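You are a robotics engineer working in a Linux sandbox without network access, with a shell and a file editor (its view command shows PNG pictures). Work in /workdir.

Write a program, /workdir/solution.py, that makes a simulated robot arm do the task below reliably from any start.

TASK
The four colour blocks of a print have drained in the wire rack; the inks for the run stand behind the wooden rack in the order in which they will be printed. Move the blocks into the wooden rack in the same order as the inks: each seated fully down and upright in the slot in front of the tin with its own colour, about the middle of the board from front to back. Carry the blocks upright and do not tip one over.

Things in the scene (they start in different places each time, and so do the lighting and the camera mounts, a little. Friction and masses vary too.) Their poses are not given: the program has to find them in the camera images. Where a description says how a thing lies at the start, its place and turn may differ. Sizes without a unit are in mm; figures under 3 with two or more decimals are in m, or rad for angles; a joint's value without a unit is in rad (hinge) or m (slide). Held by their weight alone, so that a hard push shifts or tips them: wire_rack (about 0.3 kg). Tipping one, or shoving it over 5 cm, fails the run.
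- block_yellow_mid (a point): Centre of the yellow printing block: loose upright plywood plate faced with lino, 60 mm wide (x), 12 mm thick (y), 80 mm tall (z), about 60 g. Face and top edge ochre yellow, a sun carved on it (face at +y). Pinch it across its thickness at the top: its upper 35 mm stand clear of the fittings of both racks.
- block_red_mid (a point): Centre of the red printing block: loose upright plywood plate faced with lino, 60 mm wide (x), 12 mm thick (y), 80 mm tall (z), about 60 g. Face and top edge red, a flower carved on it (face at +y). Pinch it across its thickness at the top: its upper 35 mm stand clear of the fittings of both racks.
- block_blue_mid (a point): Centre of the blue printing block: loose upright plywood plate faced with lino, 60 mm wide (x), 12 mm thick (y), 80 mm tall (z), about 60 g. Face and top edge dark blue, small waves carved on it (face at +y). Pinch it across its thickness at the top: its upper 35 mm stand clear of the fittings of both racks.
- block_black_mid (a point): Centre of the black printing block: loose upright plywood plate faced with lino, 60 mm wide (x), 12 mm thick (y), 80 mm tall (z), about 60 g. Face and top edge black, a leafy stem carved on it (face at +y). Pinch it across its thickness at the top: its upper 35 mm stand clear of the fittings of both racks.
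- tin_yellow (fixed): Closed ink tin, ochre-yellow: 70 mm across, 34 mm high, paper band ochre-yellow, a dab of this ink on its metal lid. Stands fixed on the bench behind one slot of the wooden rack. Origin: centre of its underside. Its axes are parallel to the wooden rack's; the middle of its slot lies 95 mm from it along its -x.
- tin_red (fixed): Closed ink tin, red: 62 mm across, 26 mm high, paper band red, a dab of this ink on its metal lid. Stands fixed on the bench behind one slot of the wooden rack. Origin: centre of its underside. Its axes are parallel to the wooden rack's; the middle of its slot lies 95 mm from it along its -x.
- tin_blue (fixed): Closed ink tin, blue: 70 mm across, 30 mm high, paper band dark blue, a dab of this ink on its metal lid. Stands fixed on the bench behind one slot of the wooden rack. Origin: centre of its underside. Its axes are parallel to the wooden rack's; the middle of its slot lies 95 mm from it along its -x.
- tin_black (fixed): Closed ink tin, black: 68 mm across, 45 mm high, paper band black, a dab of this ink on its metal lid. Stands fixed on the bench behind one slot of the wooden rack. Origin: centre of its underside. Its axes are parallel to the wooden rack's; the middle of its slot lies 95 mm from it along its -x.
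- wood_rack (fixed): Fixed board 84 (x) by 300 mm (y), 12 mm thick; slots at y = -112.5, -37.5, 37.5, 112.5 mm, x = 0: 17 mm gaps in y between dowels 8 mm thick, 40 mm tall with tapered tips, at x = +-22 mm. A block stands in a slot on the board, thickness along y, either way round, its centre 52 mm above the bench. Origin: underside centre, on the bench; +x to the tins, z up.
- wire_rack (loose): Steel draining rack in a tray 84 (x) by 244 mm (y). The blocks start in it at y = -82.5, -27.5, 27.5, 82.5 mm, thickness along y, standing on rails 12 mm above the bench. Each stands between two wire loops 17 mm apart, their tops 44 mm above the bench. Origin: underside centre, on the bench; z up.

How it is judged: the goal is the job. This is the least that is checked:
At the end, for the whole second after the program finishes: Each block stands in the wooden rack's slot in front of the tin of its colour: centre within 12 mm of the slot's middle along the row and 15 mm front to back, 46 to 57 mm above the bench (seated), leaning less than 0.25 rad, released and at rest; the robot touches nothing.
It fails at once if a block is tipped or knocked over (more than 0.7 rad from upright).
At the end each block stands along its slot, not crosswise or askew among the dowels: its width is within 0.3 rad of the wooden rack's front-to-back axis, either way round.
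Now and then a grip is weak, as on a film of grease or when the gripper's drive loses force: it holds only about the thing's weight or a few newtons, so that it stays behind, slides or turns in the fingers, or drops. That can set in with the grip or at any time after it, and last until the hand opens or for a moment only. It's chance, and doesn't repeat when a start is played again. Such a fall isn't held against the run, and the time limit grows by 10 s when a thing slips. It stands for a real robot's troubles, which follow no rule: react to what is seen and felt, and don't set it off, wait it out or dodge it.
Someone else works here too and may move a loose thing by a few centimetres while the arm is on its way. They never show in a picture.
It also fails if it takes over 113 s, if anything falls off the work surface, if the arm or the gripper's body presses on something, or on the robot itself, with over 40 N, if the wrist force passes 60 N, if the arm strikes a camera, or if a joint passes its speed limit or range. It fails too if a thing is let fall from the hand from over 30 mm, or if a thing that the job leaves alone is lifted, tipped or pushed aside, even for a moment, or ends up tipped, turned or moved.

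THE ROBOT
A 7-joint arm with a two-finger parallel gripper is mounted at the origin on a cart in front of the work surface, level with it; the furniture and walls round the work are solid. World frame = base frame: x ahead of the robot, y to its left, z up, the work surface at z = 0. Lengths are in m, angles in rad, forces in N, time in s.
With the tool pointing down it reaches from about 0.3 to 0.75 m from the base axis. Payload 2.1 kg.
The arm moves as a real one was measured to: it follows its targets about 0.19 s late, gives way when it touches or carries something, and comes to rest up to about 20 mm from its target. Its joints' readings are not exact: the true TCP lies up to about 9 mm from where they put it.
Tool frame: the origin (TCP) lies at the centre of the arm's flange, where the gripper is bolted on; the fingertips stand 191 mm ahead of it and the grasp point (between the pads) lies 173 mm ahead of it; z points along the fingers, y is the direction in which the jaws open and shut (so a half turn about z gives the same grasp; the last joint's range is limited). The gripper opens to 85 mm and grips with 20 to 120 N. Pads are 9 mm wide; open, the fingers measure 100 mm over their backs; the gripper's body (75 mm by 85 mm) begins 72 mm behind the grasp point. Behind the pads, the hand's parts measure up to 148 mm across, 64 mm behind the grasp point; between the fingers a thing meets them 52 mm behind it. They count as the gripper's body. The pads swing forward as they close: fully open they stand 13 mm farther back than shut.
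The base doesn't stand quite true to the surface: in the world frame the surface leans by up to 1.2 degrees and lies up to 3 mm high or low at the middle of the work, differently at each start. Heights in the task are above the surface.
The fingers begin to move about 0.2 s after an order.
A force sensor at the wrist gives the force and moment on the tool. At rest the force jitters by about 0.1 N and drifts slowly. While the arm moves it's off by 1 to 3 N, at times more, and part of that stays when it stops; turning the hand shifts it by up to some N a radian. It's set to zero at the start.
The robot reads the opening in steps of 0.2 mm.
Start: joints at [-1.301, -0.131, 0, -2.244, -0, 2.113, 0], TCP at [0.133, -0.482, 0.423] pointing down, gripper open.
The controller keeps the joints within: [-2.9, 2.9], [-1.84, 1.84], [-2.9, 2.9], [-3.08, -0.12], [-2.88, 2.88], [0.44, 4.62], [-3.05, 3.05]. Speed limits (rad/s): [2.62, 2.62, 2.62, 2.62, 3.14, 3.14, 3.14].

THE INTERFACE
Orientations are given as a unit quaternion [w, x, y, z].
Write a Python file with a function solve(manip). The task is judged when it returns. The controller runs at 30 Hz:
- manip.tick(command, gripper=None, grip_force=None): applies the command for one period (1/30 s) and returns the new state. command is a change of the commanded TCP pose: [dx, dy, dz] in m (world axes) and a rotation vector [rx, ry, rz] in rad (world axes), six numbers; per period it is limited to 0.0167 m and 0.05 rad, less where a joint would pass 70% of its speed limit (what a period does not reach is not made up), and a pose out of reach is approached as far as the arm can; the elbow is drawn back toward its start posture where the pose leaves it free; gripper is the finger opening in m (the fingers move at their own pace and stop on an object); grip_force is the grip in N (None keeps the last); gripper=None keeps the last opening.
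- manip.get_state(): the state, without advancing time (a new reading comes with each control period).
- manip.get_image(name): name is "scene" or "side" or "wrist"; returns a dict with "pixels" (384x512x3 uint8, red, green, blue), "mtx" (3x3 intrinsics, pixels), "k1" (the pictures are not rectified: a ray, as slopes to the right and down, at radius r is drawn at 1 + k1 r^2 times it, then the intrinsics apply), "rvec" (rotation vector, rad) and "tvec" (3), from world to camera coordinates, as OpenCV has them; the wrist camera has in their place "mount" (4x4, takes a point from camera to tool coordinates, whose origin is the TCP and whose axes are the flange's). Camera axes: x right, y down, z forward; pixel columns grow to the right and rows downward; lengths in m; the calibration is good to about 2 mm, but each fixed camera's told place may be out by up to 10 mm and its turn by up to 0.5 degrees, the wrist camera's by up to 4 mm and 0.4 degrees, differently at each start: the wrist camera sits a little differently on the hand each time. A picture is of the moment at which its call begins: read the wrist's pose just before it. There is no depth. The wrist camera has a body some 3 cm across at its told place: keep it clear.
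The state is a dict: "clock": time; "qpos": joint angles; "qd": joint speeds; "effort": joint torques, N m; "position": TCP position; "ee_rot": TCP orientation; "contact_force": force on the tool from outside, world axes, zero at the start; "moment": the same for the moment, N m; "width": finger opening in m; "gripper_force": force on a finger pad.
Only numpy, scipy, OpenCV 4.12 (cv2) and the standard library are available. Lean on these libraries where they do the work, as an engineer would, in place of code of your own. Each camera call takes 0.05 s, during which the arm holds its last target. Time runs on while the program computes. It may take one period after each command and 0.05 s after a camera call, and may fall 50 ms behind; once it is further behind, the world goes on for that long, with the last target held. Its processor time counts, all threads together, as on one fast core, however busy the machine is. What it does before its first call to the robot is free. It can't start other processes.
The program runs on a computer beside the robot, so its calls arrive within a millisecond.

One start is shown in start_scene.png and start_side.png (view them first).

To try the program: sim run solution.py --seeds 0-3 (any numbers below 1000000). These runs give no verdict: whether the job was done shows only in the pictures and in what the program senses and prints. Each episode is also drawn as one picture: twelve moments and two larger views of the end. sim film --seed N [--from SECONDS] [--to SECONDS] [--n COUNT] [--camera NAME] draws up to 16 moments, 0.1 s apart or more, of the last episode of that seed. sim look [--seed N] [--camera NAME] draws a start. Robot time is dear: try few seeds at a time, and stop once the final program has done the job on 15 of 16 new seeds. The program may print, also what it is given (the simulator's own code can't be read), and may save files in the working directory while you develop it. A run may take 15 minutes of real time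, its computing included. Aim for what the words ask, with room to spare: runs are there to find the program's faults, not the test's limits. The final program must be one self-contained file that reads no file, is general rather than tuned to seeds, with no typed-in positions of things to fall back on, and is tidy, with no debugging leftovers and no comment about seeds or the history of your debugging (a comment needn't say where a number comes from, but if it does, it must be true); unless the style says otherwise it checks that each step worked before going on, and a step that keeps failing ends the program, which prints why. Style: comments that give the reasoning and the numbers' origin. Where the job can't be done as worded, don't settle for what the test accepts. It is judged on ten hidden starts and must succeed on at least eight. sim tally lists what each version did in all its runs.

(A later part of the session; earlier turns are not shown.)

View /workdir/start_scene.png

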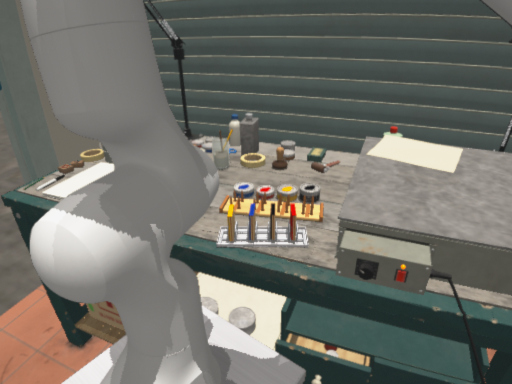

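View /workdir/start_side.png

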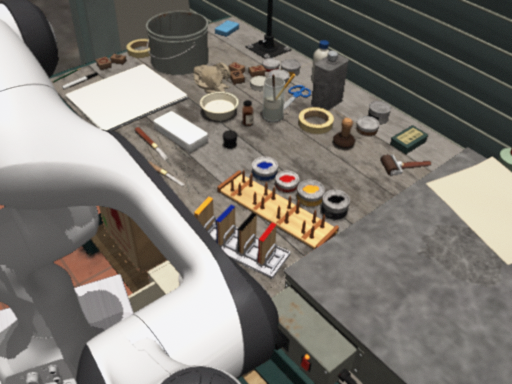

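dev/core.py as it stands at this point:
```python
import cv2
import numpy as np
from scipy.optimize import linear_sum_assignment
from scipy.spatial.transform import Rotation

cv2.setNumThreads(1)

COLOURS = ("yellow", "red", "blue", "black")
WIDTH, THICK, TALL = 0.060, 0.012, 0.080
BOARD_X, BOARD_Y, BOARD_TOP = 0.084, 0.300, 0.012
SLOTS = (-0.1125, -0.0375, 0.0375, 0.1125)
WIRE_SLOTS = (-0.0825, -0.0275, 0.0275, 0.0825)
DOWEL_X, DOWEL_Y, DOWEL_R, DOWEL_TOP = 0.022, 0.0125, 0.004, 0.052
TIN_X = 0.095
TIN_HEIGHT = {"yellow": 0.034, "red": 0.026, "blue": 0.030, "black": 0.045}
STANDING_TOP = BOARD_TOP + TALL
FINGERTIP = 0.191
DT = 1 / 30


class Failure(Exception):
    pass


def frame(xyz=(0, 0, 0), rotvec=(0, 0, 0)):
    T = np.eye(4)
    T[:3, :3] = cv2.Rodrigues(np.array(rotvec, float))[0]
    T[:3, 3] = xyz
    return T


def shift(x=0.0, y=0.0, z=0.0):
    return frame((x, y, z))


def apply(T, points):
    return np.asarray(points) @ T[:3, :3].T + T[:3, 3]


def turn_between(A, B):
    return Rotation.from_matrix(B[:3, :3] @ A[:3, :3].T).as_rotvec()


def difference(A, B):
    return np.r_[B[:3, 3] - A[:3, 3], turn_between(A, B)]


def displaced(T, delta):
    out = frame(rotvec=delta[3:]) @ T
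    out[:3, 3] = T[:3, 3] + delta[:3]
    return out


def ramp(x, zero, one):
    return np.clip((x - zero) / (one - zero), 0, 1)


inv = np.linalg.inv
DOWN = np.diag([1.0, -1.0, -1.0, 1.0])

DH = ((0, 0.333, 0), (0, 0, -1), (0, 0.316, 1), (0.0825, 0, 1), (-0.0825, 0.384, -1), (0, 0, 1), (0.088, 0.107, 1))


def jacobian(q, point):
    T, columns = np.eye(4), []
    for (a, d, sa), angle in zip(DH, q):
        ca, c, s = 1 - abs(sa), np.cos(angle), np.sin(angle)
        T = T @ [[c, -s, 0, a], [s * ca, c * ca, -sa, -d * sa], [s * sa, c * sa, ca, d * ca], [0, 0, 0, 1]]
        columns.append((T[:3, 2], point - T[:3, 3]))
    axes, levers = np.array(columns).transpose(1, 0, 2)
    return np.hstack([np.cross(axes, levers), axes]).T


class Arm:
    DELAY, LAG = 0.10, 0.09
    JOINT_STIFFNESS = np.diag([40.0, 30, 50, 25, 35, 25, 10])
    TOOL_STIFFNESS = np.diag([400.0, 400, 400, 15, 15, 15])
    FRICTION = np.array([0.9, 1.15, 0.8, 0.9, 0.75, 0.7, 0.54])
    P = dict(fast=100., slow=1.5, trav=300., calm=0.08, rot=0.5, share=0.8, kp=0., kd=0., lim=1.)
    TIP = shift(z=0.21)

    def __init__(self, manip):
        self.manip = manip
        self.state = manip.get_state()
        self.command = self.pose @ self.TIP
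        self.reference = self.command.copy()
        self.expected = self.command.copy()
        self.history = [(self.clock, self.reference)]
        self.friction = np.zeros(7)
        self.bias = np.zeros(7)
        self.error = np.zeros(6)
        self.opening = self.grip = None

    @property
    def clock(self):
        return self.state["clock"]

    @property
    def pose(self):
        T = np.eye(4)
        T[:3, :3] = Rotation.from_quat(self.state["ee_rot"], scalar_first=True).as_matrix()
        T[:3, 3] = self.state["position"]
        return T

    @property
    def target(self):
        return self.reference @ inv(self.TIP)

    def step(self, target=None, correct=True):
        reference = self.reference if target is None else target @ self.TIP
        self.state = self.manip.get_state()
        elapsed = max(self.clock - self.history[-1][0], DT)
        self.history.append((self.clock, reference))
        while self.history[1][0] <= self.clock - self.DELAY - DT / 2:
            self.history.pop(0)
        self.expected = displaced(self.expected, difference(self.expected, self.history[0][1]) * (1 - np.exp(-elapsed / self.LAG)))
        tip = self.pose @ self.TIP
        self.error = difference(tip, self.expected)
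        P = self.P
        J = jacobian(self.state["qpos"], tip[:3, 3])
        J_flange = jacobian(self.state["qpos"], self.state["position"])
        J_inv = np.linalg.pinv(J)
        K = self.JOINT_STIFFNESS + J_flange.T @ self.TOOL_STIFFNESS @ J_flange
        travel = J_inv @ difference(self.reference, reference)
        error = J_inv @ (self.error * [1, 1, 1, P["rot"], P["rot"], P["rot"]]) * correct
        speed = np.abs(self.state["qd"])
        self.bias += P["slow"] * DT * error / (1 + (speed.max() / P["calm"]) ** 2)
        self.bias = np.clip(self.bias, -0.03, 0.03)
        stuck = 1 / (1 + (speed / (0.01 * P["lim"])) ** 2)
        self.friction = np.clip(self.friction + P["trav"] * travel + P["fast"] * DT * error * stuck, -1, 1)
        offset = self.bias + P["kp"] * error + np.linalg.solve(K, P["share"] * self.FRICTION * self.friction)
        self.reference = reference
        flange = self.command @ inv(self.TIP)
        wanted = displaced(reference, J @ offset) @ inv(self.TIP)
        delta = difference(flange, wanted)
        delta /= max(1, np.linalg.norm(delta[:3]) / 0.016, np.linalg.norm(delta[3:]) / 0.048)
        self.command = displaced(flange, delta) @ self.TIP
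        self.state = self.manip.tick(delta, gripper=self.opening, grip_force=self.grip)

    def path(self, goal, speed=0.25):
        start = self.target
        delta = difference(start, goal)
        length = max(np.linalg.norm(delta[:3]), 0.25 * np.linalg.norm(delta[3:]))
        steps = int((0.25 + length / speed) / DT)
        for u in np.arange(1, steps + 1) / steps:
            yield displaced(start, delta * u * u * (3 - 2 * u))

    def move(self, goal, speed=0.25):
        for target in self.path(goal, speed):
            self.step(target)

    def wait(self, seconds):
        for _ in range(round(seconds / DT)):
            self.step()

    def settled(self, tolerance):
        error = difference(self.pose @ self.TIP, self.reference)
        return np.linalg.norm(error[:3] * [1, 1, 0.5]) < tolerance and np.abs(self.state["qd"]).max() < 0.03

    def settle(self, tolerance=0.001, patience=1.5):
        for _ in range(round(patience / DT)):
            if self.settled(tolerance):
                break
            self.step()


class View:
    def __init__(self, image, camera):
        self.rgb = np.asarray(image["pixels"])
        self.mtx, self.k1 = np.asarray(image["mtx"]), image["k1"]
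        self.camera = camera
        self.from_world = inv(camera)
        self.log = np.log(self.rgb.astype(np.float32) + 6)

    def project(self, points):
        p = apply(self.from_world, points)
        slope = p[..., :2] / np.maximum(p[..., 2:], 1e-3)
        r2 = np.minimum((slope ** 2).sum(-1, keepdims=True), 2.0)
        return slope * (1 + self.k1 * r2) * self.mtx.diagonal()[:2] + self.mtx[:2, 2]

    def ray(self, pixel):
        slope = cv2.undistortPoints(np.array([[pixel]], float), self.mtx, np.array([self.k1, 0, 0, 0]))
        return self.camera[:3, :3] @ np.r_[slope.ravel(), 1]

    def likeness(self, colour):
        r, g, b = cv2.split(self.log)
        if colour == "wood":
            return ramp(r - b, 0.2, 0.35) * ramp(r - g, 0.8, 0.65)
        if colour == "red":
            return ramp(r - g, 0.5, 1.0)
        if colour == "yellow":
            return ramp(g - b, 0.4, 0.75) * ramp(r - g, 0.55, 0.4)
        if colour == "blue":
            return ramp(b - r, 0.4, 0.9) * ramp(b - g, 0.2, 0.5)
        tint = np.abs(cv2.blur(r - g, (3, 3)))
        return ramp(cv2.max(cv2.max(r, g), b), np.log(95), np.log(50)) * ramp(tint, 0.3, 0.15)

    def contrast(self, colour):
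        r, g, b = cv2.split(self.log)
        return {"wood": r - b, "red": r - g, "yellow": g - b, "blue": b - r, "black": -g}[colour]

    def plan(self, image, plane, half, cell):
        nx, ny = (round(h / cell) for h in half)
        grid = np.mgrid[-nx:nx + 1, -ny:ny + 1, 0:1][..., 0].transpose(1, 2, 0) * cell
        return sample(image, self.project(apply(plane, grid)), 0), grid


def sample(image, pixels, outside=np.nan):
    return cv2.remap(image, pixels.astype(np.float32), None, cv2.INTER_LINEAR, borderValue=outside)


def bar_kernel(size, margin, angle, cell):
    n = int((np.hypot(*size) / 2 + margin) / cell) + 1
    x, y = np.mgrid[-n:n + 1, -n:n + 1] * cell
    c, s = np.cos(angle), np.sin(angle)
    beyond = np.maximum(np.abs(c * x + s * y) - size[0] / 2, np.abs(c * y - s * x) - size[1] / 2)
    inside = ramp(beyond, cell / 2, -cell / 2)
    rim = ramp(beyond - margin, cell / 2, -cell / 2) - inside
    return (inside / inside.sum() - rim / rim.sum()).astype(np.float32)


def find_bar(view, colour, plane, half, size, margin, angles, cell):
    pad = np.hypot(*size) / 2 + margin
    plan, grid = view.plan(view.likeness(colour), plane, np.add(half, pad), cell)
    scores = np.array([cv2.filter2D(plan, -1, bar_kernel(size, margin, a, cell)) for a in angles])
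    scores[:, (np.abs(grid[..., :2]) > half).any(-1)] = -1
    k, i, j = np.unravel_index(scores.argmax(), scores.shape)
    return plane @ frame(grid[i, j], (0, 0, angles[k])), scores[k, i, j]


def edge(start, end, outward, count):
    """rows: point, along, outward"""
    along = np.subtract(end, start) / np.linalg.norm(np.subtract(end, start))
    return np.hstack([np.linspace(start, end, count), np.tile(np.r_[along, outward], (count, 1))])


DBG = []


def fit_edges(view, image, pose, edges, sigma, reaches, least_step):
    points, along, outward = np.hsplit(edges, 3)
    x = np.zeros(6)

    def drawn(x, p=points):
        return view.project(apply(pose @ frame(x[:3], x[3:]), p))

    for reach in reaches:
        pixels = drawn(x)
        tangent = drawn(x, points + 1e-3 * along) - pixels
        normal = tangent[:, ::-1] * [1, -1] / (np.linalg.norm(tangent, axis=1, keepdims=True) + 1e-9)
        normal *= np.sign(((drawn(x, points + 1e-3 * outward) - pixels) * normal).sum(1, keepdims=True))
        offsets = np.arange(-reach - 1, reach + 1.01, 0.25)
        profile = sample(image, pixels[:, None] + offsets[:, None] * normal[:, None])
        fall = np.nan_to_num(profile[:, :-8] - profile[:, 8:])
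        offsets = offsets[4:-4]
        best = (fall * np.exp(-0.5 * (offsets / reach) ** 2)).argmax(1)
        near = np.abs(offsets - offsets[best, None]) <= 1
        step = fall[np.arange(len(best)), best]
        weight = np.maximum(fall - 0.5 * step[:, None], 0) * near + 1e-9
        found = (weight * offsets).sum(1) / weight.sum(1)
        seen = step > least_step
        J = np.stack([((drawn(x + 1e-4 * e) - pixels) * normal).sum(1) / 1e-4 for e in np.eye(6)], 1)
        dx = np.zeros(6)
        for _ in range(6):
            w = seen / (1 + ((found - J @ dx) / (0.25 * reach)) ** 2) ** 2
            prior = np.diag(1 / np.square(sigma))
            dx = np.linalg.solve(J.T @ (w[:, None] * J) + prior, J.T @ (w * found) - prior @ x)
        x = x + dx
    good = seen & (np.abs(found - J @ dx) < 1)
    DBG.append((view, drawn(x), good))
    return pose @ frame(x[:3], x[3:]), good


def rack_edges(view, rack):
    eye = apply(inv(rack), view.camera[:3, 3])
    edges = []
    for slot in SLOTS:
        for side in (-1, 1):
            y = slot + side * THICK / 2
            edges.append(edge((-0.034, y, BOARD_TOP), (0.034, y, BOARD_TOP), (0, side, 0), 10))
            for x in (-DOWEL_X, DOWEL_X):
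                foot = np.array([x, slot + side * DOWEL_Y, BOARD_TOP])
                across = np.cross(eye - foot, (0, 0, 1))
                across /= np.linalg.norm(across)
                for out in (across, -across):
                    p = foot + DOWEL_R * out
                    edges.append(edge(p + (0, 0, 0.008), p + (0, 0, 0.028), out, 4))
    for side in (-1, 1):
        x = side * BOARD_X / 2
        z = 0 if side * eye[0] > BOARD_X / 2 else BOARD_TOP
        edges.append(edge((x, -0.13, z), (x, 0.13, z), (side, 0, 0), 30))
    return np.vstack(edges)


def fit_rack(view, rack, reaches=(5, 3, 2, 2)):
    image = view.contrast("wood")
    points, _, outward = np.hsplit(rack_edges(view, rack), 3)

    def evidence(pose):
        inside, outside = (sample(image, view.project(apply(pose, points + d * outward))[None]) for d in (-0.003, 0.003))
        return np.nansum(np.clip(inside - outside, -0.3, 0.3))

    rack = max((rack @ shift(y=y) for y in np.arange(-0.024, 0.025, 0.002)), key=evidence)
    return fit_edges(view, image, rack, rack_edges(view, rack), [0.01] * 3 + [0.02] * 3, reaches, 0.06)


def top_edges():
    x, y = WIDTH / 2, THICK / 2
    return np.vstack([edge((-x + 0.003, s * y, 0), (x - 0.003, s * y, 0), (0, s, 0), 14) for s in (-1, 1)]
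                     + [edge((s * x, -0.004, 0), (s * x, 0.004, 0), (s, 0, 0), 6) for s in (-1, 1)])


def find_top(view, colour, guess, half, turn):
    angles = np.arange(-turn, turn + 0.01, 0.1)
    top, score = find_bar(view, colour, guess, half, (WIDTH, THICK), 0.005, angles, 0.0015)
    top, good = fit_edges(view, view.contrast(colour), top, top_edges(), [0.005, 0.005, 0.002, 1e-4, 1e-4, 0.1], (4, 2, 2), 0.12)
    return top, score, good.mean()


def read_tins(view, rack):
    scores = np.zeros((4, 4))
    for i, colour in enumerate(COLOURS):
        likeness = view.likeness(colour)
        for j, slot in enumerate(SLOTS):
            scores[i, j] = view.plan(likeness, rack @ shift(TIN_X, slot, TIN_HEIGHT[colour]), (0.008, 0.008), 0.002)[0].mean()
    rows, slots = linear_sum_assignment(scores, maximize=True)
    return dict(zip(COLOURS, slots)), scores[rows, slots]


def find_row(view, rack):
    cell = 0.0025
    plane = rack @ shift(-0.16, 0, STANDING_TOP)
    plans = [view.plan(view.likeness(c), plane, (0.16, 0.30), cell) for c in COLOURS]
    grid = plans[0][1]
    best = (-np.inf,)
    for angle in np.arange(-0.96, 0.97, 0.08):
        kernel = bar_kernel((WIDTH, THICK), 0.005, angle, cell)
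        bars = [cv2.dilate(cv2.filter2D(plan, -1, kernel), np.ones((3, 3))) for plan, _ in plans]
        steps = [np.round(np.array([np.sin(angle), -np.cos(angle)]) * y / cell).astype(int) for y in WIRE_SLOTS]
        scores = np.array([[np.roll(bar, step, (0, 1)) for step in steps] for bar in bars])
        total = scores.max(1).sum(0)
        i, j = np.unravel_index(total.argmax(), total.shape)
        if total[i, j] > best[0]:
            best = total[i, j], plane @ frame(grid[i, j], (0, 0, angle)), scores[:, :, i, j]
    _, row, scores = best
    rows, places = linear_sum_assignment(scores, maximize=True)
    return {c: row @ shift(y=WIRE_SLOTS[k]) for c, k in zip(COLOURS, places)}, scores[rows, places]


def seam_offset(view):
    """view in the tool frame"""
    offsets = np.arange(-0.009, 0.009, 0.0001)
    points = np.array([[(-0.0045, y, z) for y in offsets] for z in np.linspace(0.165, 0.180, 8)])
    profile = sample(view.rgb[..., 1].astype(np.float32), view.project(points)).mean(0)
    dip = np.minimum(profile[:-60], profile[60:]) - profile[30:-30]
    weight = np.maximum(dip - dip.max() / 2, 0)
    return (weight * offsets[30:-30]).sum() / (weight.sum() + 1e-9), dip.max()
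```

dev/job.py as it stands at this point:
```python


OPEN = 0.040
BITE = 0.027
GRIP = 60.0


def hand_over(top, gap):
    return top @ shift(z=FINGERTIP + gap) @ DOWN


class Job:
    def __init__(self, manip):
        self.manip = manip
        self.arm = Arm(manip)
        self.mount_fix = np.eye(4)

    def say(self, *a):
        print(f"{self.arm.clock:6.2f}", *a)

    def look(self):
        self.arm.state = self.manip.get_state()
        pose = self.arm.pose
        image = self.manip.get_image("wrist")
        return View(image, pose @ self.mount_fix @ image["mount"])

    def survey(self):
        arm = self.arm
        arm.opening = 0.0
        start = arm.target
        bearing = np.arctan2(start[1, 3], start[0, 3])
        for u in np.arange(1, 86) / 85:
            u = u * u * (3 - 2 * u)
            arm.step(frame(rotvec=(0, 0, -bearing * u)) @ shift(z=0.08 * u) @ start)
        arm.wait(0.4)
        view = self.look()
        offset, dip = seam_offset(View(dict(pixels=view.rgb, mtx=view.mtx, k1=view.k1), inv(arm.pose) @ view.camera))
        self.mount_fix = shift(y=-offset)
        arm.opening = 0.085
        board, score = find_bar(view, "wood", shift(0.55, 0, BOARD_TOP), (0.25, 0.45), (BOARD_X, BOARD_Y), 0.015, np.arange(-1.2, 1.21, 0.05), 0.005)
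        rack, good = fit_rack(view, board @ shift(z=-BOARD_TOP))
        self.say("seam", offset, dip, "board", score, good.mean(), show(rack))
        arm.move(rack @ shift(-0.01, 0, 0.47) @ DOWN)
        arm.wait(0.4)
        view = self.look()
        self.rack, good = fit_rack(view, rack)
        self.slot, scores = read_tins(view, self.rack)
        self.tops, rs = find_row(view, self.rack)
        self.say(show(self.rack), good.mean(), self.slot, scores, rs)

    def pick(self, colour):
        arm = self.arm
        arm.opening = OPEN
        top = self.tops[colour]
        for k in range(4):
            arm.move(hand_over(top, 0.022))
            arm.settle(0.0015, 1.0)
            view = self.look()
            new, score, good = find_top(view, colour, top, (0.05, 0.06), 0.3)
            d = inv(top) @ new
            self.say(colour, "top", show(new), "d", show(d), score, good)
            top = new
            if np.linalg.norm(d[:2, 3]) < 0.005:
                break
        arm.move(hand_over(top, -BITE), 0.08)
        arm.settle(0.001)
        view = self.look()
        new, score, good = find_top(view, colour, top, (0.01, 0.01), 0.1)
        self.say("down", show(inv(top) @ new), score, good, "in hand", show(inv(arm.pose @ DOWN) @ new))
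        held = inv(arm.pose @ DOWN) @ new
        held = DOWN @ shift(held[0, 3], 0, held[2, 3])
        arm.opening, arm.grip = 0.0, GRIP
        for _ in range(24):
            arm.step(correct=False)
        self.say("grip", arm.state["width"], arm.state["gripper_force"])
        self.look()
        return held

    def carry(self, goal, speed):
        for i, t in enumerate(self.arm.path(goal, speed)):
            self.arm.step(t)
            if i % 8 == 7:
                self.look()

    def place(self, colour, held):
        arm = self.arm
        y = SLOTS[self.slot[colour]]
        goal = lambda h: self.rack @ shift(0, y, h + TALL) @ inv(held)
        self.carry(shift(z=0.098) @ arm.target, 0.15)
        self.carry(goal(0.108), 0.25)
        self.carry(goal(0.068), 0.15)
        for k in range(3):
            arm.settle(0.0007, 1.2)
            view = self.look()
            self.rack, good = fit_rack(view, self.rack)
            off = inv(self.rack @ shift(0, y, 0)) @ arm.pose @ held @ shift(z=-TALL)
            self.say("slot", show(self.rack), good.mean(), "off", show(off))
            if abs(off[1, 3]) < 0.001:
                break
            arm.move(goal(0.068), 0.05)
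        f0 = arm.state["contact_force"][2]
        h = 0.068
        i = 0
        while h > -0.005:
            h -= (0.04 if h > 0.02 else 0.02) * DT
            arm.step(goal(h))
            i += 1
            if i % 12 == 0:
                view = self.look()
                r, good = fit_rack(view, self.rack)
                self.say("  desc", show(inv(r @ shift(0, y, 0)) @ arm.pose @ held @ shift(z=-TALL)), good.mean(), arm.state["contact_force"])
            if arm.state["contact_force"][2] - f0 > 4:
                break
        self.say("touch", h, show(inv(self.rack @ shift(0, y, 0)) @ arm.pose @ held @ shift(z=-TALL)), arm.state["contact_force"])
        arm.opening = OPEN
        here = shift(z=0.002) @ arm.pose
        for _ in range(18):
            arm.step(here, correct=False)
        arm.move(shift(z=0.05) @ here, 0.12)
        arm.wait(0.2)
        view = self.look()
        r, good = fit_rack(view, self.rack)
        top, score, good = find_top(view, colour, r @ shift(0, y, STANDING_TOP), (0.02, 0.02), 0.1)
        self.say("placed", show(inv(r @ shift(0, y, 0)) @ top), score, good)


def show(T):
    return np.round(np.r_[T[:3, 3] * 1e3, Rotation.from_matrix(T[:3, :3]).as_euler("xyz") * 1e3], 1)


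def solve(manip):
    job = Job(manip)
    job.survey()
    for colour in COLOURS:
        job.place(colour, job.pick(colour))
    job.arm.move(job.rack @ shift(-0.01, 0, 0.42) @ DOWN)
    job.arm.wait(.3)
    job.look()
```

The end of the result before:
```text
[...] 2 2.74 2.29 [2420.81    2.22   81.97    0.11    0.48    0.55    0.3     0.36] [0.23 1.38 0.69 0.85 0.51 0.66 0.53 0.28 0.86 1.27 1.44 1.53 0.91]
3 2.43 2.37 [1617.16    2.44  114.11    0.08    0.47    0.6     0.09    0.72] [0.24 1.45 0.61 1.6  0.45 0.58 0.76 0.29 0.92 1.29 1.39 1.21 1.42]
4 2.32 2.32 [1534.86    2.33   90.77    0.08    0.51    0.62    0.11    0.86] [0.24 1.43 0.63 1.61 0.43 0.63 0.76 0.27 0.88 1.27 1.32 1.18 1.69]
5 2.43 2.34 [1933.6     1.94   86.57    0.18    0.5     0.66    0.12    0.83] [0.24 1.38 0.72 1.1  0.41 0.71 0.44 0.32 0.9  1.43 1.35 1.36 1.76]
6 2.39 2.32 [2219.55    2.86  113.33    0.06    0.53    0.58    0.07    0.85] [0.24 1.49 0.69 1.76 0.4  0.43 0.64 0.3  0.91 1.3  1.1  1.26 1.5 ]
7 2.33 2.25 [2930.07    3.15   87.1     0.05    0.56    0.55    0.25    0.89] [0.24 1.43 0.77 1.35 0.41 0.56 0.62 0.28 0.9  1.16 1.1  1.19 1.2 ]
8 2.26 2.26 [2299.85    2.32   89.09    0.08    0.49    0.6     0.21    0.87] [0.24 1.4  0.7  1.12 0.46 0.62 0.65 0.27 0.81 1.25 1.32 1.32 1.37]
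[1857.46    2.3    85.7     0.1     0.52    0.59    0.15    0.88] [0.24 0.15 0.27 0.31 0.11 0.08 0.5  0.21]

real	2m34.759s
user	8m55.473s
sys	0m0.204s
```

```bash
cd /workdir; python3 - <<'E'
s=open("dev/core.py").read()
s=s.replace('P = dict(fast=100., slow=1.5, trav=300., calm=0.08, rot=0.5, share=0.8, kp=0., kd=0., lim=1.)','P = dict(fast=1800., slow=2.3, trav=85., calm=0.1, rot=0.5, share=0.6, kp=0.15, lim=.9)')
s=s.replace('''def fit_rack(view, rack, reaches=(5, 3, 2, 2)):
    image = view.contrast("wood")
''','''BLOCK_CORNERS = np.array([(x, y, z) for x in (-0.5, 0.5) for y in (-0.5, 0.5) for z in (-1, 0)]) * (WIDTH, THICK, TALL)


def fit_rack(view, rack, blocks=(), search=0.024, lean=0.02):
    hidden = (view.rgb.max(2) < 30).astype(np.uint8)
    for top in blocks:
        cv2.fillConvexPoly(hidden, cv2.convexHull(view.project(apply(top, BLOCK_CORNERS)).round().astype(np.int32)), 1)
    image = view.contrast("wood")
    image[cv2.dilate(hidden, np.ones((3, 3))) > 0] = np.nan
''').replace("np.arange(-0.024, 0.025, 0.002)","np.arange(-search, search + 0.001, 0.002)").replace("[0.01] * 3 + [0.02] * 3, reaches, 0.06","[0.01, 0.01, 0.01, lean, lean, 0.02], (5, 3, 2, 2), 0.06")
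open("dev/core.py","w").write(s)
s=open("dev/job.py").read()
s=s.replace("self.mount_fix = np.eye(4)","self.mount_fix = np.eye(4)\n        self.seated = []")
s=s.replace("        self.say(show(self.rack)","        self.rack0 = self.rack\n        self.say(show(self.rack)")
s=s.replace("self.rack, good = fit_rack(view, self.rack)","self.rack, good = self.refit(view, arm.pose @ held)").replace("r, good = fit_rack(view, self.rack)\n                self","r, good = self.refit(view, arm.pose @ held)\n                self").replace("r, good = fit_rack(view, self.rack)","self.seated.append(y)\n        r, good = self.refit(view)")
s=s.replace("    def survey(self):",'''    def refit(self, view, *held):
        guess = self.rack0.copy()
        guess[:3, 3] = self.rack[:3, 3]
        return fit_rack(view, guess, [guess @ shift(0, y, STANDING_TOP) for y in self.seated] + list(held), 0.01, 0.002)

    def inhand(self, view, colour, held):
        T, good = fit_edges(view, view.contrast(colour), self.arm.pose @ held, top_edges()[28:], [0.005, 1e-5, 0.005, 1e-5, 1e-5, 1e-5], (6, 3, 2), 0.12)
        return inv(self.arm.pose) @ T, good.mean()

    def survey(self):''')
s=s.replace('''        self.look()
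        return held''','''        held, g = self.inhand(self.look(), colour, held)
        self.say("held", show(DOWN @ held)[:3], g)
        self.colour, self.held = colour, held
        return held''')
s=s.replace('''                self.look()

''','''                h, g = self.inhand(self.look(), self.colour, self.held)
                d = show(inv(self.held) @ h)[:3]
                if np.abs(d).max() > 1 or g < .4 or self.arm.state["gripper_force"] < 40:
                    self.say("   CARRY", d, g, self.arm.state["gripper_force"], self.arm.state["width"])

''')
open("dev/job.py","w").write(s)
s=open("dev/rec.py").read().replace('["mtx"]','["mount"]');open("dev/rec.py","w").write(s)
E
cat dev/core.py dev/job.py dev/rec.py > dev/run.py; sim run dev/run.py --seeds 2-7 > dev/out.txt; head -62 dev/out.txt; tail -n +63 dev/out.txt | grep -E "seed|peaks|CARRY|grip|placed|touch|rec|seam|slot|Error|top"| cut -c1-170
```

```text
seed 2: ran (64.03 s, 0.33 s of it while the program computed)
  peaks (forces smoothed over 0.04 s; joint_speed as a share of its limit): {'wrist_N': 5.8, 'joint_speed': 0.37}
  printed:
      3.23 seam -0.0009885624605997733 78.428345 board 0.79472744 0.8097014925373134 [595.8 159.2   1.5  -2.2   0.8 311.3]
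      4.73 [599.2 160.    3.3   1.5 -10.8 312. ] 0.832089552238806 {'yellow': np.int64(2), 'red': np.int64(0), 'blue': np.int64(1), 'black': np.int64(3)} [1.   1.   1.   0.94] [0.75 0.8  0.8  0.8 ]
      7.29 yellow top [402.2 223.4  94.4  -2.7 -10.6 701.8] d [ 10.9   9.7   0.7   0.   -0.  -10.2] 0.7439446 1.0
      8.64 yellow top [402.2 223.9  94.9  -2.6 -10.6 685.1] d [  0.3   0.4   0.5  -0.   -0.  -16.7] 0.77910787 0.875
     11.03 down [-0.3  0.4 -0.  -0.  -0.  22.3] 0.81488764 0.8 in hand [  -1.5    0.6 -164.    -0.     0.8   21. ]
     11.88 grip 0.009664 58.74540579403401
     11.88 held [  -1.    -0.  -164.2] 0.9166666666666666
     15.81 slot [598.5 164.    2.6   1.4 -10.7 316.5] 0.7388059701492538 off [-0.  -4.4 69.  -3.7  1.8 -5.9]
     16.29 slot [598.6 164.    2.6   1.4 -10.8 316.9] 0.7201492537313433 off [-0.5 -0.4 68.5 -0.9  1.4 -1. ]
     16.74   desc [-1.9 -0.3 63.2 -0.3 -1.4 -0.7] 0.6977611940298507 [-1.16  1.74 -0.01]
     17.19   desc [-1.4 -0.5 44.3 -0.5 -0.6 -0.7] 0.6902985074626866 [-1.25  1.8  -0.51]
     17.64   desc [ 0.3 -1.  28.1 -0.7 -0.6 -0.9] 0.6828358208955224 [-1.11  1.9  -0.17]
     18.09   desc [ 0.8 -1.3 14.2 -0.8 -0.1 -2.2] 0.6044776119402985 [-0.41  2.16 -0.52]
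     18.27 touch 0.008666666666666694 [ 1.  -0.1 13.8 -0.4 -1.7 -0.7] [-1.43  2.06  3.28]
     19.71 placed [ 2.  -0.5 92.4  0.  -0.  -3.8] 0.8173872 0.925
     21.62 red top [432.9 176.6  93.6  -3.1 -10.5 733.8] d [ 3.5  9.3 -0.2 -0.  -0.  21.8] 0.84538674 0.925
     22.74 red top [433.  176.9  93.5  -3.2 -10.5 741.8] d [ 0.3  0.1 -0.1  0.  -0.   7.9] 0.8245118 0.875
     25.06 down [  0.1   1.3  -0.2  -0.   -0.  -27.6] 0.8398679 0.825 in hand [  -0.7    1.7 -164.1    0.8    0.8  -27.9]
     25.91 grip 0.009664 58.73047497796506
     25.91 held [  -0.4   -0.  -164.2] 1.0
     30.12 slot [595.3 161.6   1.4   1.8 -10.8 317.4] 0.5410447761194029 off [ 5.1  1.5 69.9  0.7  0.4  1.8]
     30.77 slot [595.4 161.7   1.4   1.8 -10.7 317.9] 0.5223880597014925 off [ 0.   0.1 67.7  4.4  1.3 -4.5]
     31.23   desc [-1.8  1.  62.5  2.2 -1.1 -0. ] 0.5074626865671642 [-0.47  1.61 -0.31]
     31.68   desc [-1.8  0.3 44.7  1.8 -0.8 -0.2] 0.4962686567164179 [-0.73  1.99  0.11]
     32.12   desc [-0.5 -0.9 28.9  0.6 -0.7  0. ] 0.43656716417910446 [-1.06  1.84 -0.65]
     32.58   desc [-0.  -1.5 16.   0.5 -0.1  0.5] 0.3880597014925373 [-0.96  2.06 -0.33]
     32.92 touch 0.00533333333333336 [ 0.9 -0.1 12.6 -0.  -1.5  0.7] [-1.83  1.99  4.4 ]
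     34.36 placed [ 1.7 -1.1 91.5 -0.   0.  -1.9] 0.806233 0.85
     36.98 blue top [361.8 261.9  93.2  -2.8 -10.6 706.5] d [ 5.4 10.3 -0.3 -0.  -0.  -5.5] 0.8386917 0.95
     38.29 blue top [362.3 261.8  93.1  -2.8 -10.6 712.1] d [ 0.4 -0.4 -0.1  0.  -0.   5.6] 0.83643675 0.775
     40.67 down [-0.2  1.   0.2  0.  -0.  12.9] 0.84901 0.75 in hand [  -1.3    1.  -163.7   -1.1    2.1   12.6]
     41.52 grip 0.009815 58.85919388353841
     41.52 held [  -1.    -0.  -163.9] 1.0
     45.99 slot [597.  163.4   1.4   1.7 -10.8 317.2] 0.44776119402985076 off [-1.  -0.6 68.3  1.1  2.3 -6.5]
     46.44   desc [-1.7  1.9 63.3  4.2 -1.2 -3.3] 0.4626865671641791 [-1.41  1.47  0.11]
     46.89   desc [-1.2  0.7 44.   3.7 -0.2 -5.5] 0.4664179104477612 [-0.56  1.79 -0.22]
     47.34   desc [ 0.3 -0.4 27.8  1.4 -0.3 -4.4] 0.40298507462686567 [-0.89  1.6  -0.81]
     47.79   desc [ 0.3 -1.1 13.8  0.5  0.5 -2.8] 0.3843283582089552 [-1.09  2.09 -0.67]
     48.17 touch 0.004666666666666693 [-0.1 -0.1 12.4  0.4 -1.1  0.2] [-1.79  1.94  3.87]
     49.61 placed [ -0.1  -0.1  91.6  -0.    0.  -31.1] 0.815475 0.775
     51.42 black top [466.1 132.   93.3  -3.  -10.5 725.4] d [-0.5  8.8 -0.6 -0.   0.  13.4] 0.741065203342549 0.75
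     52.24 black top [467.3 132.9  91.9  -3.1 -10.5 737.6] d [ 1.5 -0.1 -1.3 -0.   0.  12.2] 0.7741429405921773 0.7
     53.62 down [ 0.2  1.9  0.2 -0.  -0.  -9.2] 0.8302037833663697 0.625 in hand [   0.3    1.1 -162.9    0.6    0.8  -10. ]
     54.48 grip 0.009815 58.564657572472925
     54.48 held [  -0.6   -0.  -163.6] 1.0
     56.16    CARRY [-2.3  0.   7.1] 0.8333333333333334 58.58499734995462 0.009815
     56.48    CARRY [-1.5  0.   3.7] 0.6666666666666666 58.62139806864434 0.009815
     57.91 slot [600.5 165.2   1.9   1.5 -10.9 316.5] 0.26865671641791045 off [-3.9 -0.9 66.4 -1.1  2.1  7.9]
     58.36   desc [-1.9 -0.9 64.4 -2.1 -1.5  3.3] 0.2873134328358209 [-1.16  2.43  0.18]
     58.81   desc [ 0.2 -0.8 43.6 -2.  -0.2  2.4] 0.27611940298507465 [-1.54  2.47  0.02]
     59.26   desc [ 1.9 -0.7 28.5 -1.4 -0.9  1.1] 0.26119402985074625 [-0.73  2.65 -0.01]
     59.71   desc [ 1.3 -1.5 14.5 -1.8 -0.1  0.9] 0.24253731343283583 [-1.13  2.06 -0.41]
     60.02 touch 0.006000000000000027 [ 1.4 -0.2 13.6 -2.1 -2.4  2.4] [-1.94  1.82  3.83]
     61.46 placed [ 2.5 -1.7 92.  -0.  -0.   2.9] 0.7000325300015734 0.7
    rec 555d2091
seed 3: ran (57.51 s, 0.39 s of it while the program computed)
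  peaks (forces smoothed over 0.04 s; joint_speed as a share of its limit): {'wrist_N': 5.63, 'joint_speed': 0.36}
  printed:
      3.23 seam -0.0006069925640106574 92.92322 board 0.65913683 0.8208955223880597 [561.  239.7  -1.8 -16.6 -11.4 440.6]
      7.38 yellow top [406.7 220.2  92.  -22.6 -13.5 689.2] d [ 0.2  5.5 -0.9 -0.   0.  13.7] 0.79305077 0.9
      8.70 yellow top [407.2 220.3  91.4 -22.4 -14.  668.7] d [  0.5  -0.2  -0.6  -0.    0.  -20.5] 0.8147937 0.9
     11.17 grip 0.009513 58.61516410630429
     13.17    CARRY [-0.6  0.   1.8] 0.9166666666666666 58.64093526644865 0.009513
     15.32 slot [561.9 242.1   2.4 -18.4 -18.8 440.7] 0.75 off [ 4.7 -3.8 70.9 -4.2  0.8 -8. ]
     16.13 slot [562.1 242.5   2.1 -18.2 -18.7 440.8] 0.7201492537313433 off [ 0.1  0.3 68.   1.   2.1 -1.6]
     18.32 touch 0.004666666666666693 [ 0.8 -0.1 12.7  0.6 -1.6 -1.2] [-3.05 -0.58  3.38]
     19.75 placed [ 1.6 -1.2 90.8 -0.   0.  -2.3] 0.82615775 1.0
     21.70 red top [442.1 176.3  93.4 -22.7 -13.5 690.5] d [ 0.5  4.1 -0.8 -0.   0.  15.1] 0.8126592 0.625
     24.90 grip 0.009513 59.03713720145788
     26.58    CARRY [ 0.4 -0.  -1.1] 1.0 59.00378757272847 0.009513
     28.23 slot [565.4 245.4   5.1 -18.7 -18.8 441.2] 0.5932835820895522 off [-4.4 -1.2 63.8  0.7  3.4 -1.6]
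     28.75 slot [565.4 245.2   4.7 -18.5 -18.8 440.3] 0.6119402985074627 off [ 0.1 -0.1 68.8 -0.6 -6.4  1.3]
     30.70 touch 0.00933333333333336 [ 0.  -0.1 12.4 -0.8  1.2  1.1] [-4.16 -1.25  6.15]
     32.13 placed [ 1.1 -1.2 90.7 -0.   0.  -8.9] 0.8375204 0.85
     34.12 blue top [371.1 262.8  90.4 -22.2 -14.3 654.8] d [ -0.9   6.   -1.2  -0.    0.  -20.7] 0.7693739 0.65
     34.73 blue top [370.5 264.2  89.8 -22.3 -14.  666.5] d [ 0.3  1.5 -0.6  0.   0.  11.7] 0.7816379 0.65
     37.20 grip 0.009664 58.62533849090397
     40.67 slot [567.7 246.1   4.1 -18.5 -18.7 439.9] 0.39552238805970147 off [-2.4  0.5 67.8 -2.7  1.7  3.3]
     42.55 touch 0.010666666666666692 [ 0.4  0.3 13.3 -0.8 -0.1  0. ] [-5.34 -2.49 12.98]
     43.98 placed [ 1.6 -1.1 91.2 -0.   0.  15.2] 0.801086 0.875
     46.17 black top [477.9 132.4  95.2 -22.2 -14.2 658.3] d [  1.    2.4  -0.3  -0.    0.  -17.1] 0.8222279263460894 0.5
     48.40 grip 0.009513 59.151910400305496
     51.62 slot [564.2 243.6   2.8 -18.5 -18.7 437.2] 0.3805970149253731 off [ 4.4  1.  67.9  3.4  2.8  2.5]
     53.60 touch 0.008666666666666694 [-0.3 -0.1 11.6  1.5  0.  -0.4] [-4.62 -1.44  8.12]
     55.03 placed [ 0.2 -2.  91.4 -0.   0.  -0.9] 0.7176275487723189 0.65
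    rec 8c3d0670
seed 4: ran (60.87 s, 0.33 s of it while the program computed)
  peaks (forces smoothed over 0.04 s; joint_speed as a share of its limit): {'wrist_N': 5.29, 'joint_speed': 0.36}
      3.23 seam -0.0005745633690541354 62.530518 board 0.5579822 0.8134328358208955 [589.4 191.3  -0.6  -9.4   6.4 319.3]
      7.33 yellow top [400.7 247.7  96.8  -7.1  15.2 610.9] d [  6.1   8.7   0.6  -0.   -0.  -27. ] 0.609573 1.0
      8.65 yellow top [400.8 247.8  96.8  -7.3  15.2 599.9] d [  0.2   0.    0.    0.   -0.  -11. ] 0.56598806 0.8
     11.82 grip 0.009815 58.765837142723285
     15.57 slot [591.3 193.5   3.2 -11.   12.7 323.3] 0.7052238805970149 off [  2.3  -4.   67.1  -6.3   3.1 -13.5]
     16.48 slot [591.5 193.7   3.2 -11.3  12.6 322.6] 0.6716417910447762 off [ 0.4  0.2 68.2  2.   2.3 -3.1]
     18.70 touch 0.004000000000000026 [-0.5  0.3 12.5  1.2 -1.1 -0.9] [ 3.37 -0.99  4.15]
     20.13 placed [ 0.2 -0.4 91.8  0.  -0.   2.5] 0.7971476 1.0
     21.98 red top [458.6 152.7  95.8  -7.2  15.2 608. ] d [ -3.9   8.   -1.3  -0.    0.  -29.9] 0.6422651 1.0
     23.03 red top [458.9 152.8  95.2  -7.4  15.1 595.3] d [  0.4  -0.1  -0.6  -0.    0.  -12.7] 0.6929108 0.775
     25.37 grip 0.009966000000000001 58.62861131607133
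     29.33 slot [589.4 192.5   1.6 -11.   12.6 323.9] 0.6119402985074627 off [ 3.1  0.  70.4 -3.7  0.1  1.2]
     31.48 touch 0.00533333333333336 [ 0.3  0.3 13.2  0.7 -1.1 -1.1] [ 3.65 -0.95  3.72]
     32.92 placed [ 1.  -1.5 91.9  0.  -0.   9.4] 0.8276282 0.95
     35.07 blue top [433.3 203.3  96.6  -7.   15.3 618.5] d [  5.9   8.7   0.1  -0.   -0.  -19.4] 0.47070944 0.775
     36.05 blue top [433.3 203.9  96.2  -7.1  15.3 614.6] d [ 0.4  0.5 -0.4 -0.   0.  -3.9] 0.5034048 0.65
     39.12 grip 0.009966000000000001 58.73594371731656
     40.80    CARRY [-0.7  0.   2.1] 0.9166666666666666 58.608449283544815 0.009966000000000001
     42.45 slot [596.1 195.9   2.2 -11.2  12.5 321. ] 0.376865671641791 off [-7.9 -1.4 66.  -0.6  2.5  1.3]
     43.33 slot [595.9 195.8   3.3 -11.3  12.6 321.7] 0.40671641791044777 off [ 0.9 -0.2 68.   0.4 -8.6  0.4]
     45.25 touch 0.010000000000000026 [ 0.6 -0.1 13.5 -1.5  1.5  0.7] [ 2.91 -1.64  4.4 ]
     46.68 placed [ 1.8 -0.8 91.9 -0.  -0.   7.9] 0.5304803 0.975
     48.77 black top [493.5 108.5  96.3  -7.6  15.  580.2] d [ -2.2   6.6  -1.1  -0.    0.  -57.7] 0.7226890236968682 0.95
     49.52 black top [493.6 108.8  96.1  -7.6  15.  581.2] d [ 0.2  0.1 -0.1 -0.  -0.   1. ] 0.7670679648723082 0.875
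     51.75 grip 0.009966000000000001 58.55935501443669
     53.43    CARRY [-0.4  0.   1.1] 1.0 58.56836736352483 0.009966000000000001
     55.15 slot [594.  195.3   1.4 -11.1  12.6 320.6] 0.31716417910447764 off [ 1.9  0.3 68.7  5.6  3.2 -0.7]
     57.03 touch 0.010666666666666692 [ 0.4  0.  14.2  0.7 -0.7  0.3] [ 3.85 -1.12  3.46]
     58.47 placed [ 3.1 -0.3 91.8  0.  -0.  12. ] 0.5312874486813303 0.775
    rec 321585c3
seed 5: ran (60.06 s, 0.41 s of it while the program computed)
  peaks (forces smoothed over 0.04 s; joint_speed as a share of its limit): {'wrist_N': 4.57, 'joint_speed': 0.35}
      3.23 seam -0.0016384649377985156 75.06384 board 0.403514 0.8022388059701493 [592.2 181.7  -2.3  -3.6  -2.7 358.4]
      7.19 yellow top [443.4 222.4  93.6  14.4  -3.1 296.8] d [ 0.2  6.   0.7  0.  -0.  17.5] 0.82952493 0.975
      8.51 yellow top [443.4 222.7  94.   14.4  -3.1 296.4] d [ 0.   0.3  0.4 -0.  -0.  -0.5] 0.8073245 0.975
     10.78 grip 0.009664 58.623647837484896
     14.46 slot [596.  184.    2.5  13.8  -4.  356.9] 0.5335820895522388 off [-0.3 -4.6 66.3  2.  -0.1 -1.9]
     15.21 slot [596.  184.    2.5  13.8  -4.1 357.3] 0.5261194029850746 off [-0.3  0.4 67.6  0.2 -2.2  7.3]
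     17.23 touch 0.008000000000000028 [ 0.4 -0.3 11.7 -0.8  0.3  4.1] [-2.88 -4.39  3.82]
     18.66 placed [ 0.3 -0.2 92.4  0.  -0.   3.7] 0.82515854 1.0
     20.57 red top [457.4 169.4  92.   14.3  -3.6 333.2] d [-1.   6.2  0.  -0.  -0.  54. ] 0.79801023 0.825
     21.16 red top [457.7 169.4  91.9  14.3  -3.7 336.7] d [ 0.3 -0.1 -0.2 -0.  -0.   3.4] 0.8301185 0.825
     24.39 grip 0.009815 58.63690572119225
     28.39 slot [592.3 182.3  -3.6  14.2  -4.  364.7] 0.4925373134328358 off [ 3.7  0.9 74.4  2.9  1.4 -5.8]
     30.09 touch 0.013333333333333357 [ 0.3  0.  16.5  1.2  0.  -1.1] [-3.39 -3.27  8.7 ]
     31.52 placed [  2.9  -0.7  92.1  -0.   -0.  -18.1] 0.8201939 0.775
     33.48 blue top [473.2 116.9  90.7  14.4  -3.  288.2] d [-0.2  6.4 -0.5 -0.   0.   8.9] 0.79929924 0.95
     34.09 blue top [473.6 117.   90.7  14.4  -3.  286.7] d [ 0.4 -0.  -0.1 -0.  -0.  -1.5] 0.8281381 0.7
     37.23 grip 0.009815 58.800216919159084
     38.17    CARRY [ 0.5 -0.  -1.4] 1.0 58.71508710916711 0.009815
     38.59    CARRY [ 0.4 -0.  -1.2] 1.0 58.70624232279969 0.009815
     38.91    CARRY [ 0.5 -0.  -1.5] 1.0 58.69067028209159 0.009815
     40.54 slot [594.3 183.6  -3.9  14.2  -4.1 364.9] 0.40298507462686567 off [-1.9 -0.6 67.6  0.8  3.2 -8.2]
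     42.21 touch 0.014000000000000023 [-0.6 -0.1 16.9 -0.4  0.9 -1.3] [-3.49 -4.39  3.97]
     43.64 placed [  1.2   0.1  92.6   0.   -0.  -17.8] 0.83193994 0.875
     45.26 black top [484.5  62.3  89.7  14.4  -2.9 279.5] d [-4.4  5.8 -0.7 -0.   0.   0.3] 0.8371096775623045 0.925
     46.04 black top [484.9  62.6  89.   14.4  -2.9 281.6] d [ 0.4  0.1 -0.7 -0.   0.   2. ] 0.7977746349578111 0.65
     48.31 grip 0.009815 58.555294069017236
     52.27 slot [595.9 184.9  -3.3  14.1  -4.1 365.2] 0.24253731343283583 off [-0.8 -1.1 68.2 -0.8 -0.5  1.1]
     53.73 slot [596.6 183.1  -3.1  14.2  -4.1 365.3] 0.26119402985074625 off [-0.6  1.8 68.  -2.4 -0.5  0.4]
     54.14 slot [596.  184.6  -3.1  14.2  -4.1 365.6] 0.26865671641791045 off [-0.2 -1.  68.3 -1.9 -1.4 -3.3]
     56.14 touch 0.01266666666666669 [ 0.1  0.1 15.8 -0.   1.4 -4.2] [-3.68 -4.69  5.98]
     57.58 placed [ 2.8  2.1 91.9  0.  -0.  -5.8] 0.642481975810438 0.7
    rec 53560522
seed 6: ran (62.08 s, 0.32 s of it while the program computed)
  peaks (forces smoothed over 0.04 s; joint_speed as a share of its limit): {'wrist_N': 5.0, 'joint_speed': 0.36}
      3.23 seam -0.0016979442240037314 79.73767 board 0.71742404 0.667910447761194 [584.4 221.2   2.1   6.6  17.7 391.4]
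      7.12 yellow top [457.8  78.5 104.7  -6.6  27.6  68.1] d [-8.9  5.5 -0.2 -0.  -0.   0.9] 0.7950133 0.925
      8.13 yellow top [457.7  78.6 104.5  -6.3  27.7  80.2] d [-0.1  0.1 -0.2 -0.  -0.  12.2] 0.7861885 0.75
     10.57 grip 0.009211 60.51627191091029
     14.72 slot [588.  223.3   9.    2.2  28.5 389.8] 0.6082089552238806 off [ 1.2 -5.3 67.9 -5.3 -0.7 -2. ]
     15.97 slot [588.  223.4   9.3   2.1  28.4 389.3] 0.5783582089552238 off [ 0.4 -0.5 67.7 -0.7  0.  -0.2]
     17.77 touch 0.011333333333333358 [-0.1 -0.1 15.1 -0.3 -0.   0.1] [-6.17 -2.69  3.73]
     19.25 placed [ 1.3 -1.  92.4  0.  -0.  -0.8] 0.8137314 0.975
     21.23 red top [457.7 132.5 103.8  -6.4  27.7  75.9] d [-5.4  4.4 -0.7 -0.   0.   8.7] 0.84167063 0.9
     22.12 red top [457.8 132.6 103.7  -6.5  27.6  71.7] d [ 0.1  0.1 -0.1  0.  -0.  -4.1] 0.7932939 0.7
     24.35 grip 0.009362 59.61616138049067
     28.22 slot [586.2 222.    8.2   2.3  28.3 390.1] 0.48880597014925375 off [ 2.7 -0.3 70.2 -5.8  0.4 -3.5]
     30.27 touch 0.007333333333333361 [ 0.5  0.  14.5 -1.3 -1.2 -0.3] [-6.47 -2.67  3.65]
     31.70 placed [ 1.5 -1.2 92.2  0.  -0.   4.5] 0.8222566 0.85
     33.85 blue top [466.1  21.4 104.7  -6.6  27.6  69.7] d [-4.4  2.9 -0.5  0.   0.   2.5] 0.8284189 0.575
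     34.63 blue top [467.3  21.1 103.3  -7.2  27.5  49. ] d [  1.2  -0.3  -1.3  -0.    0.  -20.6] 0.7971008 0.65
     36.93 grip 0.009362 59.83342058643757
     41.53 slot [589.9 224.6  10.    2.2  28.4 389.9] 0.291044776119403 off [-2.7 -1.2 66.9 -4.3 -1.2 -6.2]
     42.38 slot [589.8 224.6  10.    2.2  28.4 389.8] 0.332089552238806 off [-0.1 -0.2 69.1 -1.2 -5.6 -4.5]
     44.53 touch 0.00533333333333336 [ 0.6  0.2 13.  -0.  -0.7 -0.6] [-6.31 -3.14  3.8 ]
     45.97 placed [ 1.6 -0.2 91.7  0.  -0.  16.2] 0.8271699 0.775
     47.95 black top [464.  188.  102.3  -6.6  27.6  71.4] d [ 4.7  4.4 -1.5 -0.   0.   4.2] 0.8249776171668588 0.9
     48.63 black top [464.4 187.6 101.6  -7.1  27.5  51. ] d [  0.4  -0.4  -0.8  -0.    0.  -20.3] 0.8056109110224277 0.625
     51.63 grip 0.009513 59.06640505766518
     55.60 slot [584.4 220.5   6.9   2.3  28.2 390. ] 0.3694029850746269 off [ 7.7  1.9 72.4  2.3 -0.9 -5.2]
     56.32 slot [584.3 221.2   6.    2.3  28.3 391.7] 0.27611940298507465 off [ 0.  -1.  68.3  3.5  1.8 -5.1]
     58.08 touch 0.012000000000000025 [-0.4  0.2 14.6  1.  -0.1 -1.1] [-6.72 -2.41 12.51]
     59.52 placed [ 0.7 -0.1 92.3 -0.  -0.  23.2] 0.7322048966518402 0.6
    rec df7dccad
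seed 7: ran (62.03 s, 0.29 s of it while the program computed)
  peaks (forces smoothed over 0.04 s; joint_speed as a share of its limit): {'wrist_N': 8.37, 'joint_speed': 0.36}
      3.23 seam 0.000557647012644183 70.868164 board 0.72913104 0.8134328358208955 [588.6 205.6   3.2  -0.1  -2.4 356.3]
      6.96 yellow top [518.6  29.8  97.2   1.7   5.5 543.2] d [ -6.4   4.2  -1.5  -0.    0.  -48.8] 0.8011992 0.975
      7.78 yellow top [518.8  30.2  96.7   1.7   5.5 542.7] d [ 0.4  0.2 -0.5  0.   0.  -0.6] 0.78655684 0.8
     10.07 grip 0.009362 59.42269966464664
     13.54 slot [590.7 208.8   6.2   0.7   5.7 356. ] 0.6940298507462687 off [ 3.  -2.8 67.2  1.5  1.3 -5.6]
     14.39 slot [590.7 208.8   6.5   0.8   5.6 356.6] 0.6940298507462687 off [ 0.5 -0.4 68.  -2.2  2.2 -1.2]
     16.27 touch 0.010666666666666692 [ 0.1 -0.3 13.8 -1.8 -0.6 -1.2] [-4.69  0.41  4.07]
     17.71 placed [ 0.9 -1.1 91.9  0.  -0.   2.1] 0.8213994 0.975
     19.59 red top [464.8 128.7  97.4   1.9   5.4 579.5] d [  4.1   6.2  -1.5  -0.    0.  -12.5] 0.82257086 0.825
     20.38 red top [465.5 128.9  96.6   2.    5.4 586. ] d [ 0.7 -0.1 -0.8  0.   0.   6.5] 0.8176332 0.725
     23.48 grip 0.011929 2.8275639563798904
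     23.79    CARRY [-0.2 -0.  -1.3] 1.0 2.609696388244629 0.011929
     24.11    CARRY [-1.8 -0.  -1.4] 0.16666666666666666 0.0 0.006946000000000001
     24.43    CARRY [3.1 0.  1.2] 0.08333333333333333 0.0 0.0
     24.84    CARRY [2.7 0.  2.2] 0.08333333333333333 0.0 0.0
     25.16    CARRY [1.  0.  0.7] 0.16666666666666666 0.0 0.0
     25.48    CARRY [-0.1 -0.  -0.1] 0.08333333333333333 0.0 0.0
     25.79    CARRY [-0.2 -0.  -0.1] 0.08333333333333333 0.0 0.0
     26.11    CARRY [ 0.  0. -0.] 0.0 0.0 0.0
     27.23 slot [595.  211.4   7.1   0.5   5.6 355.2] 0.5 off [-5.6 -1.1 66.4  0.2  3.3  1.3]
     28.18 slot [595.1 211.4   6.8   0.6   5.6 356.3] 0.4925373134328358 off [ 0.  -0.7 68.9 -3.  -5.   1.2]
     30.96 touch -0.005333333333333307 [ 0.  -0.1 -2.7 -0.5  0.3 -2. ] [-3.1   0.61 -0.11]
     32.39 placed [  19.5    9.5   92.    -0.     0.  -129.1] 0.030243197 0.1
     34.44 blue top [428.8 171.   98.5   2.    5.4 585. ] d [-2.2  6.5 -0.5  0.   0.  -7. ] 0.79744464 0.525
     35.33 blue top [429.3 171.6  97.5   2.    5.4 586. ] d [ 0.8  0.2 -1.   0.   0.   1. ] 0.76642925 0.65
     37.56 grip 0.011325 16.83622419834137
     37.88    CARRY [-0.1  0.   0.1] 1.0 16.753780245780945 0.011325
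     38.19    CARRY [-0.1  0.   0.1] 1.0 16.74811452627182 0.011325
     38.51    CARRY [ 0.1 -0.  -0.4] 1.0 16.753806173801422 0.011325
     38.92    CARRY [ 0.1 -0.  -0.4] 1.0 16.75180435180664 0.011325
     39.24    CARRY [-0.   0.   0.2] 1.0 16.755413711071014 0.011325
     39.56    CARRY [ 0.1 -0.  -0.3] 1.0 16.75141453742981 0.011325
     39.88    CARRY [ 0.  -0.  -0.1] 1.0 16.75564169883728 0.011325
     40.23    CARRY [ 0.1 -0.  -0.5] 1.0 16.755593419075012 0.011325
     41.71 slot [593.1 209.    6.1   0.7   5.7 352.3] 0.14925373134328357 off [ 4.1  1.4 69.6 -2.  -0.1  4.7]
     42.49 slot [588.7 208.    4.9   0.7   5.6 356.4] 0.4552238805970149 off [ 4.6 -0.6 69.   2.1  1.5 -4.3]
     44.74 touch 0.0033333333333333596 [ 1.9  0.1 11.8  0.6 -6.7 -3.9] [-3.75  1.23 10.38]
     46.23 placed [ 2.8 -1.7 91.4 -0.   0.   0.8] 0.7856346 0.675
     48.04 black top [484.6  73.5  98.5   1.6   5.5 525.3] d [-10.2   4.4  -0.3  -0.    0.  -66.8] 0.8206615356078323 0.5
     49.06 black top [483.9  75.6  98.    1.6   5.5 524.8] d [ 0.4  2.1 -0.5  0.   0.  -0.5] 0.8294937237898671 0.525
     51.36 grip 0.009362 59.56725724659918
     55.36 slot [593.2 210.5   5.3   0.7   5.7 356.7] 0.291044776119403 off [-3.9 -1.5 68.4 -4.  -1.4 -0.7]
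     56.31 slot [593.  210.6   6.    0.7   5.7 357.2] 0.3208955223880597 off [ 0.1 -0.5 68.7 -2.6 -5.9 -3.4]
     58.19 touch 0.010666666666666692 [ 0.4 -0.1 13.3 -0.4  1.5 -3.5] [-6.47 -0.36  5.98]
     59.62 placed [ 1.3 -1.6 92.3 -0.  -0.  -2.8] 0.6411369332939428 0.675
    rec a264ace9
seed 2 drawn, picture: /workdir/pics/film_10_2.png
seed 3 drawn, picture: /workdir/pics/film_10_3.png
seed 4 drawn, picture: /workdir/pics/film_10_4.png
seed 5 drawn, picture: /workdir/pics/film_10_5.png
seed 6 drawn, picture: /workdir/pics/film_10_6.png
seed 7 drawn, picture: /workdir/pics/film_10_7.png
```

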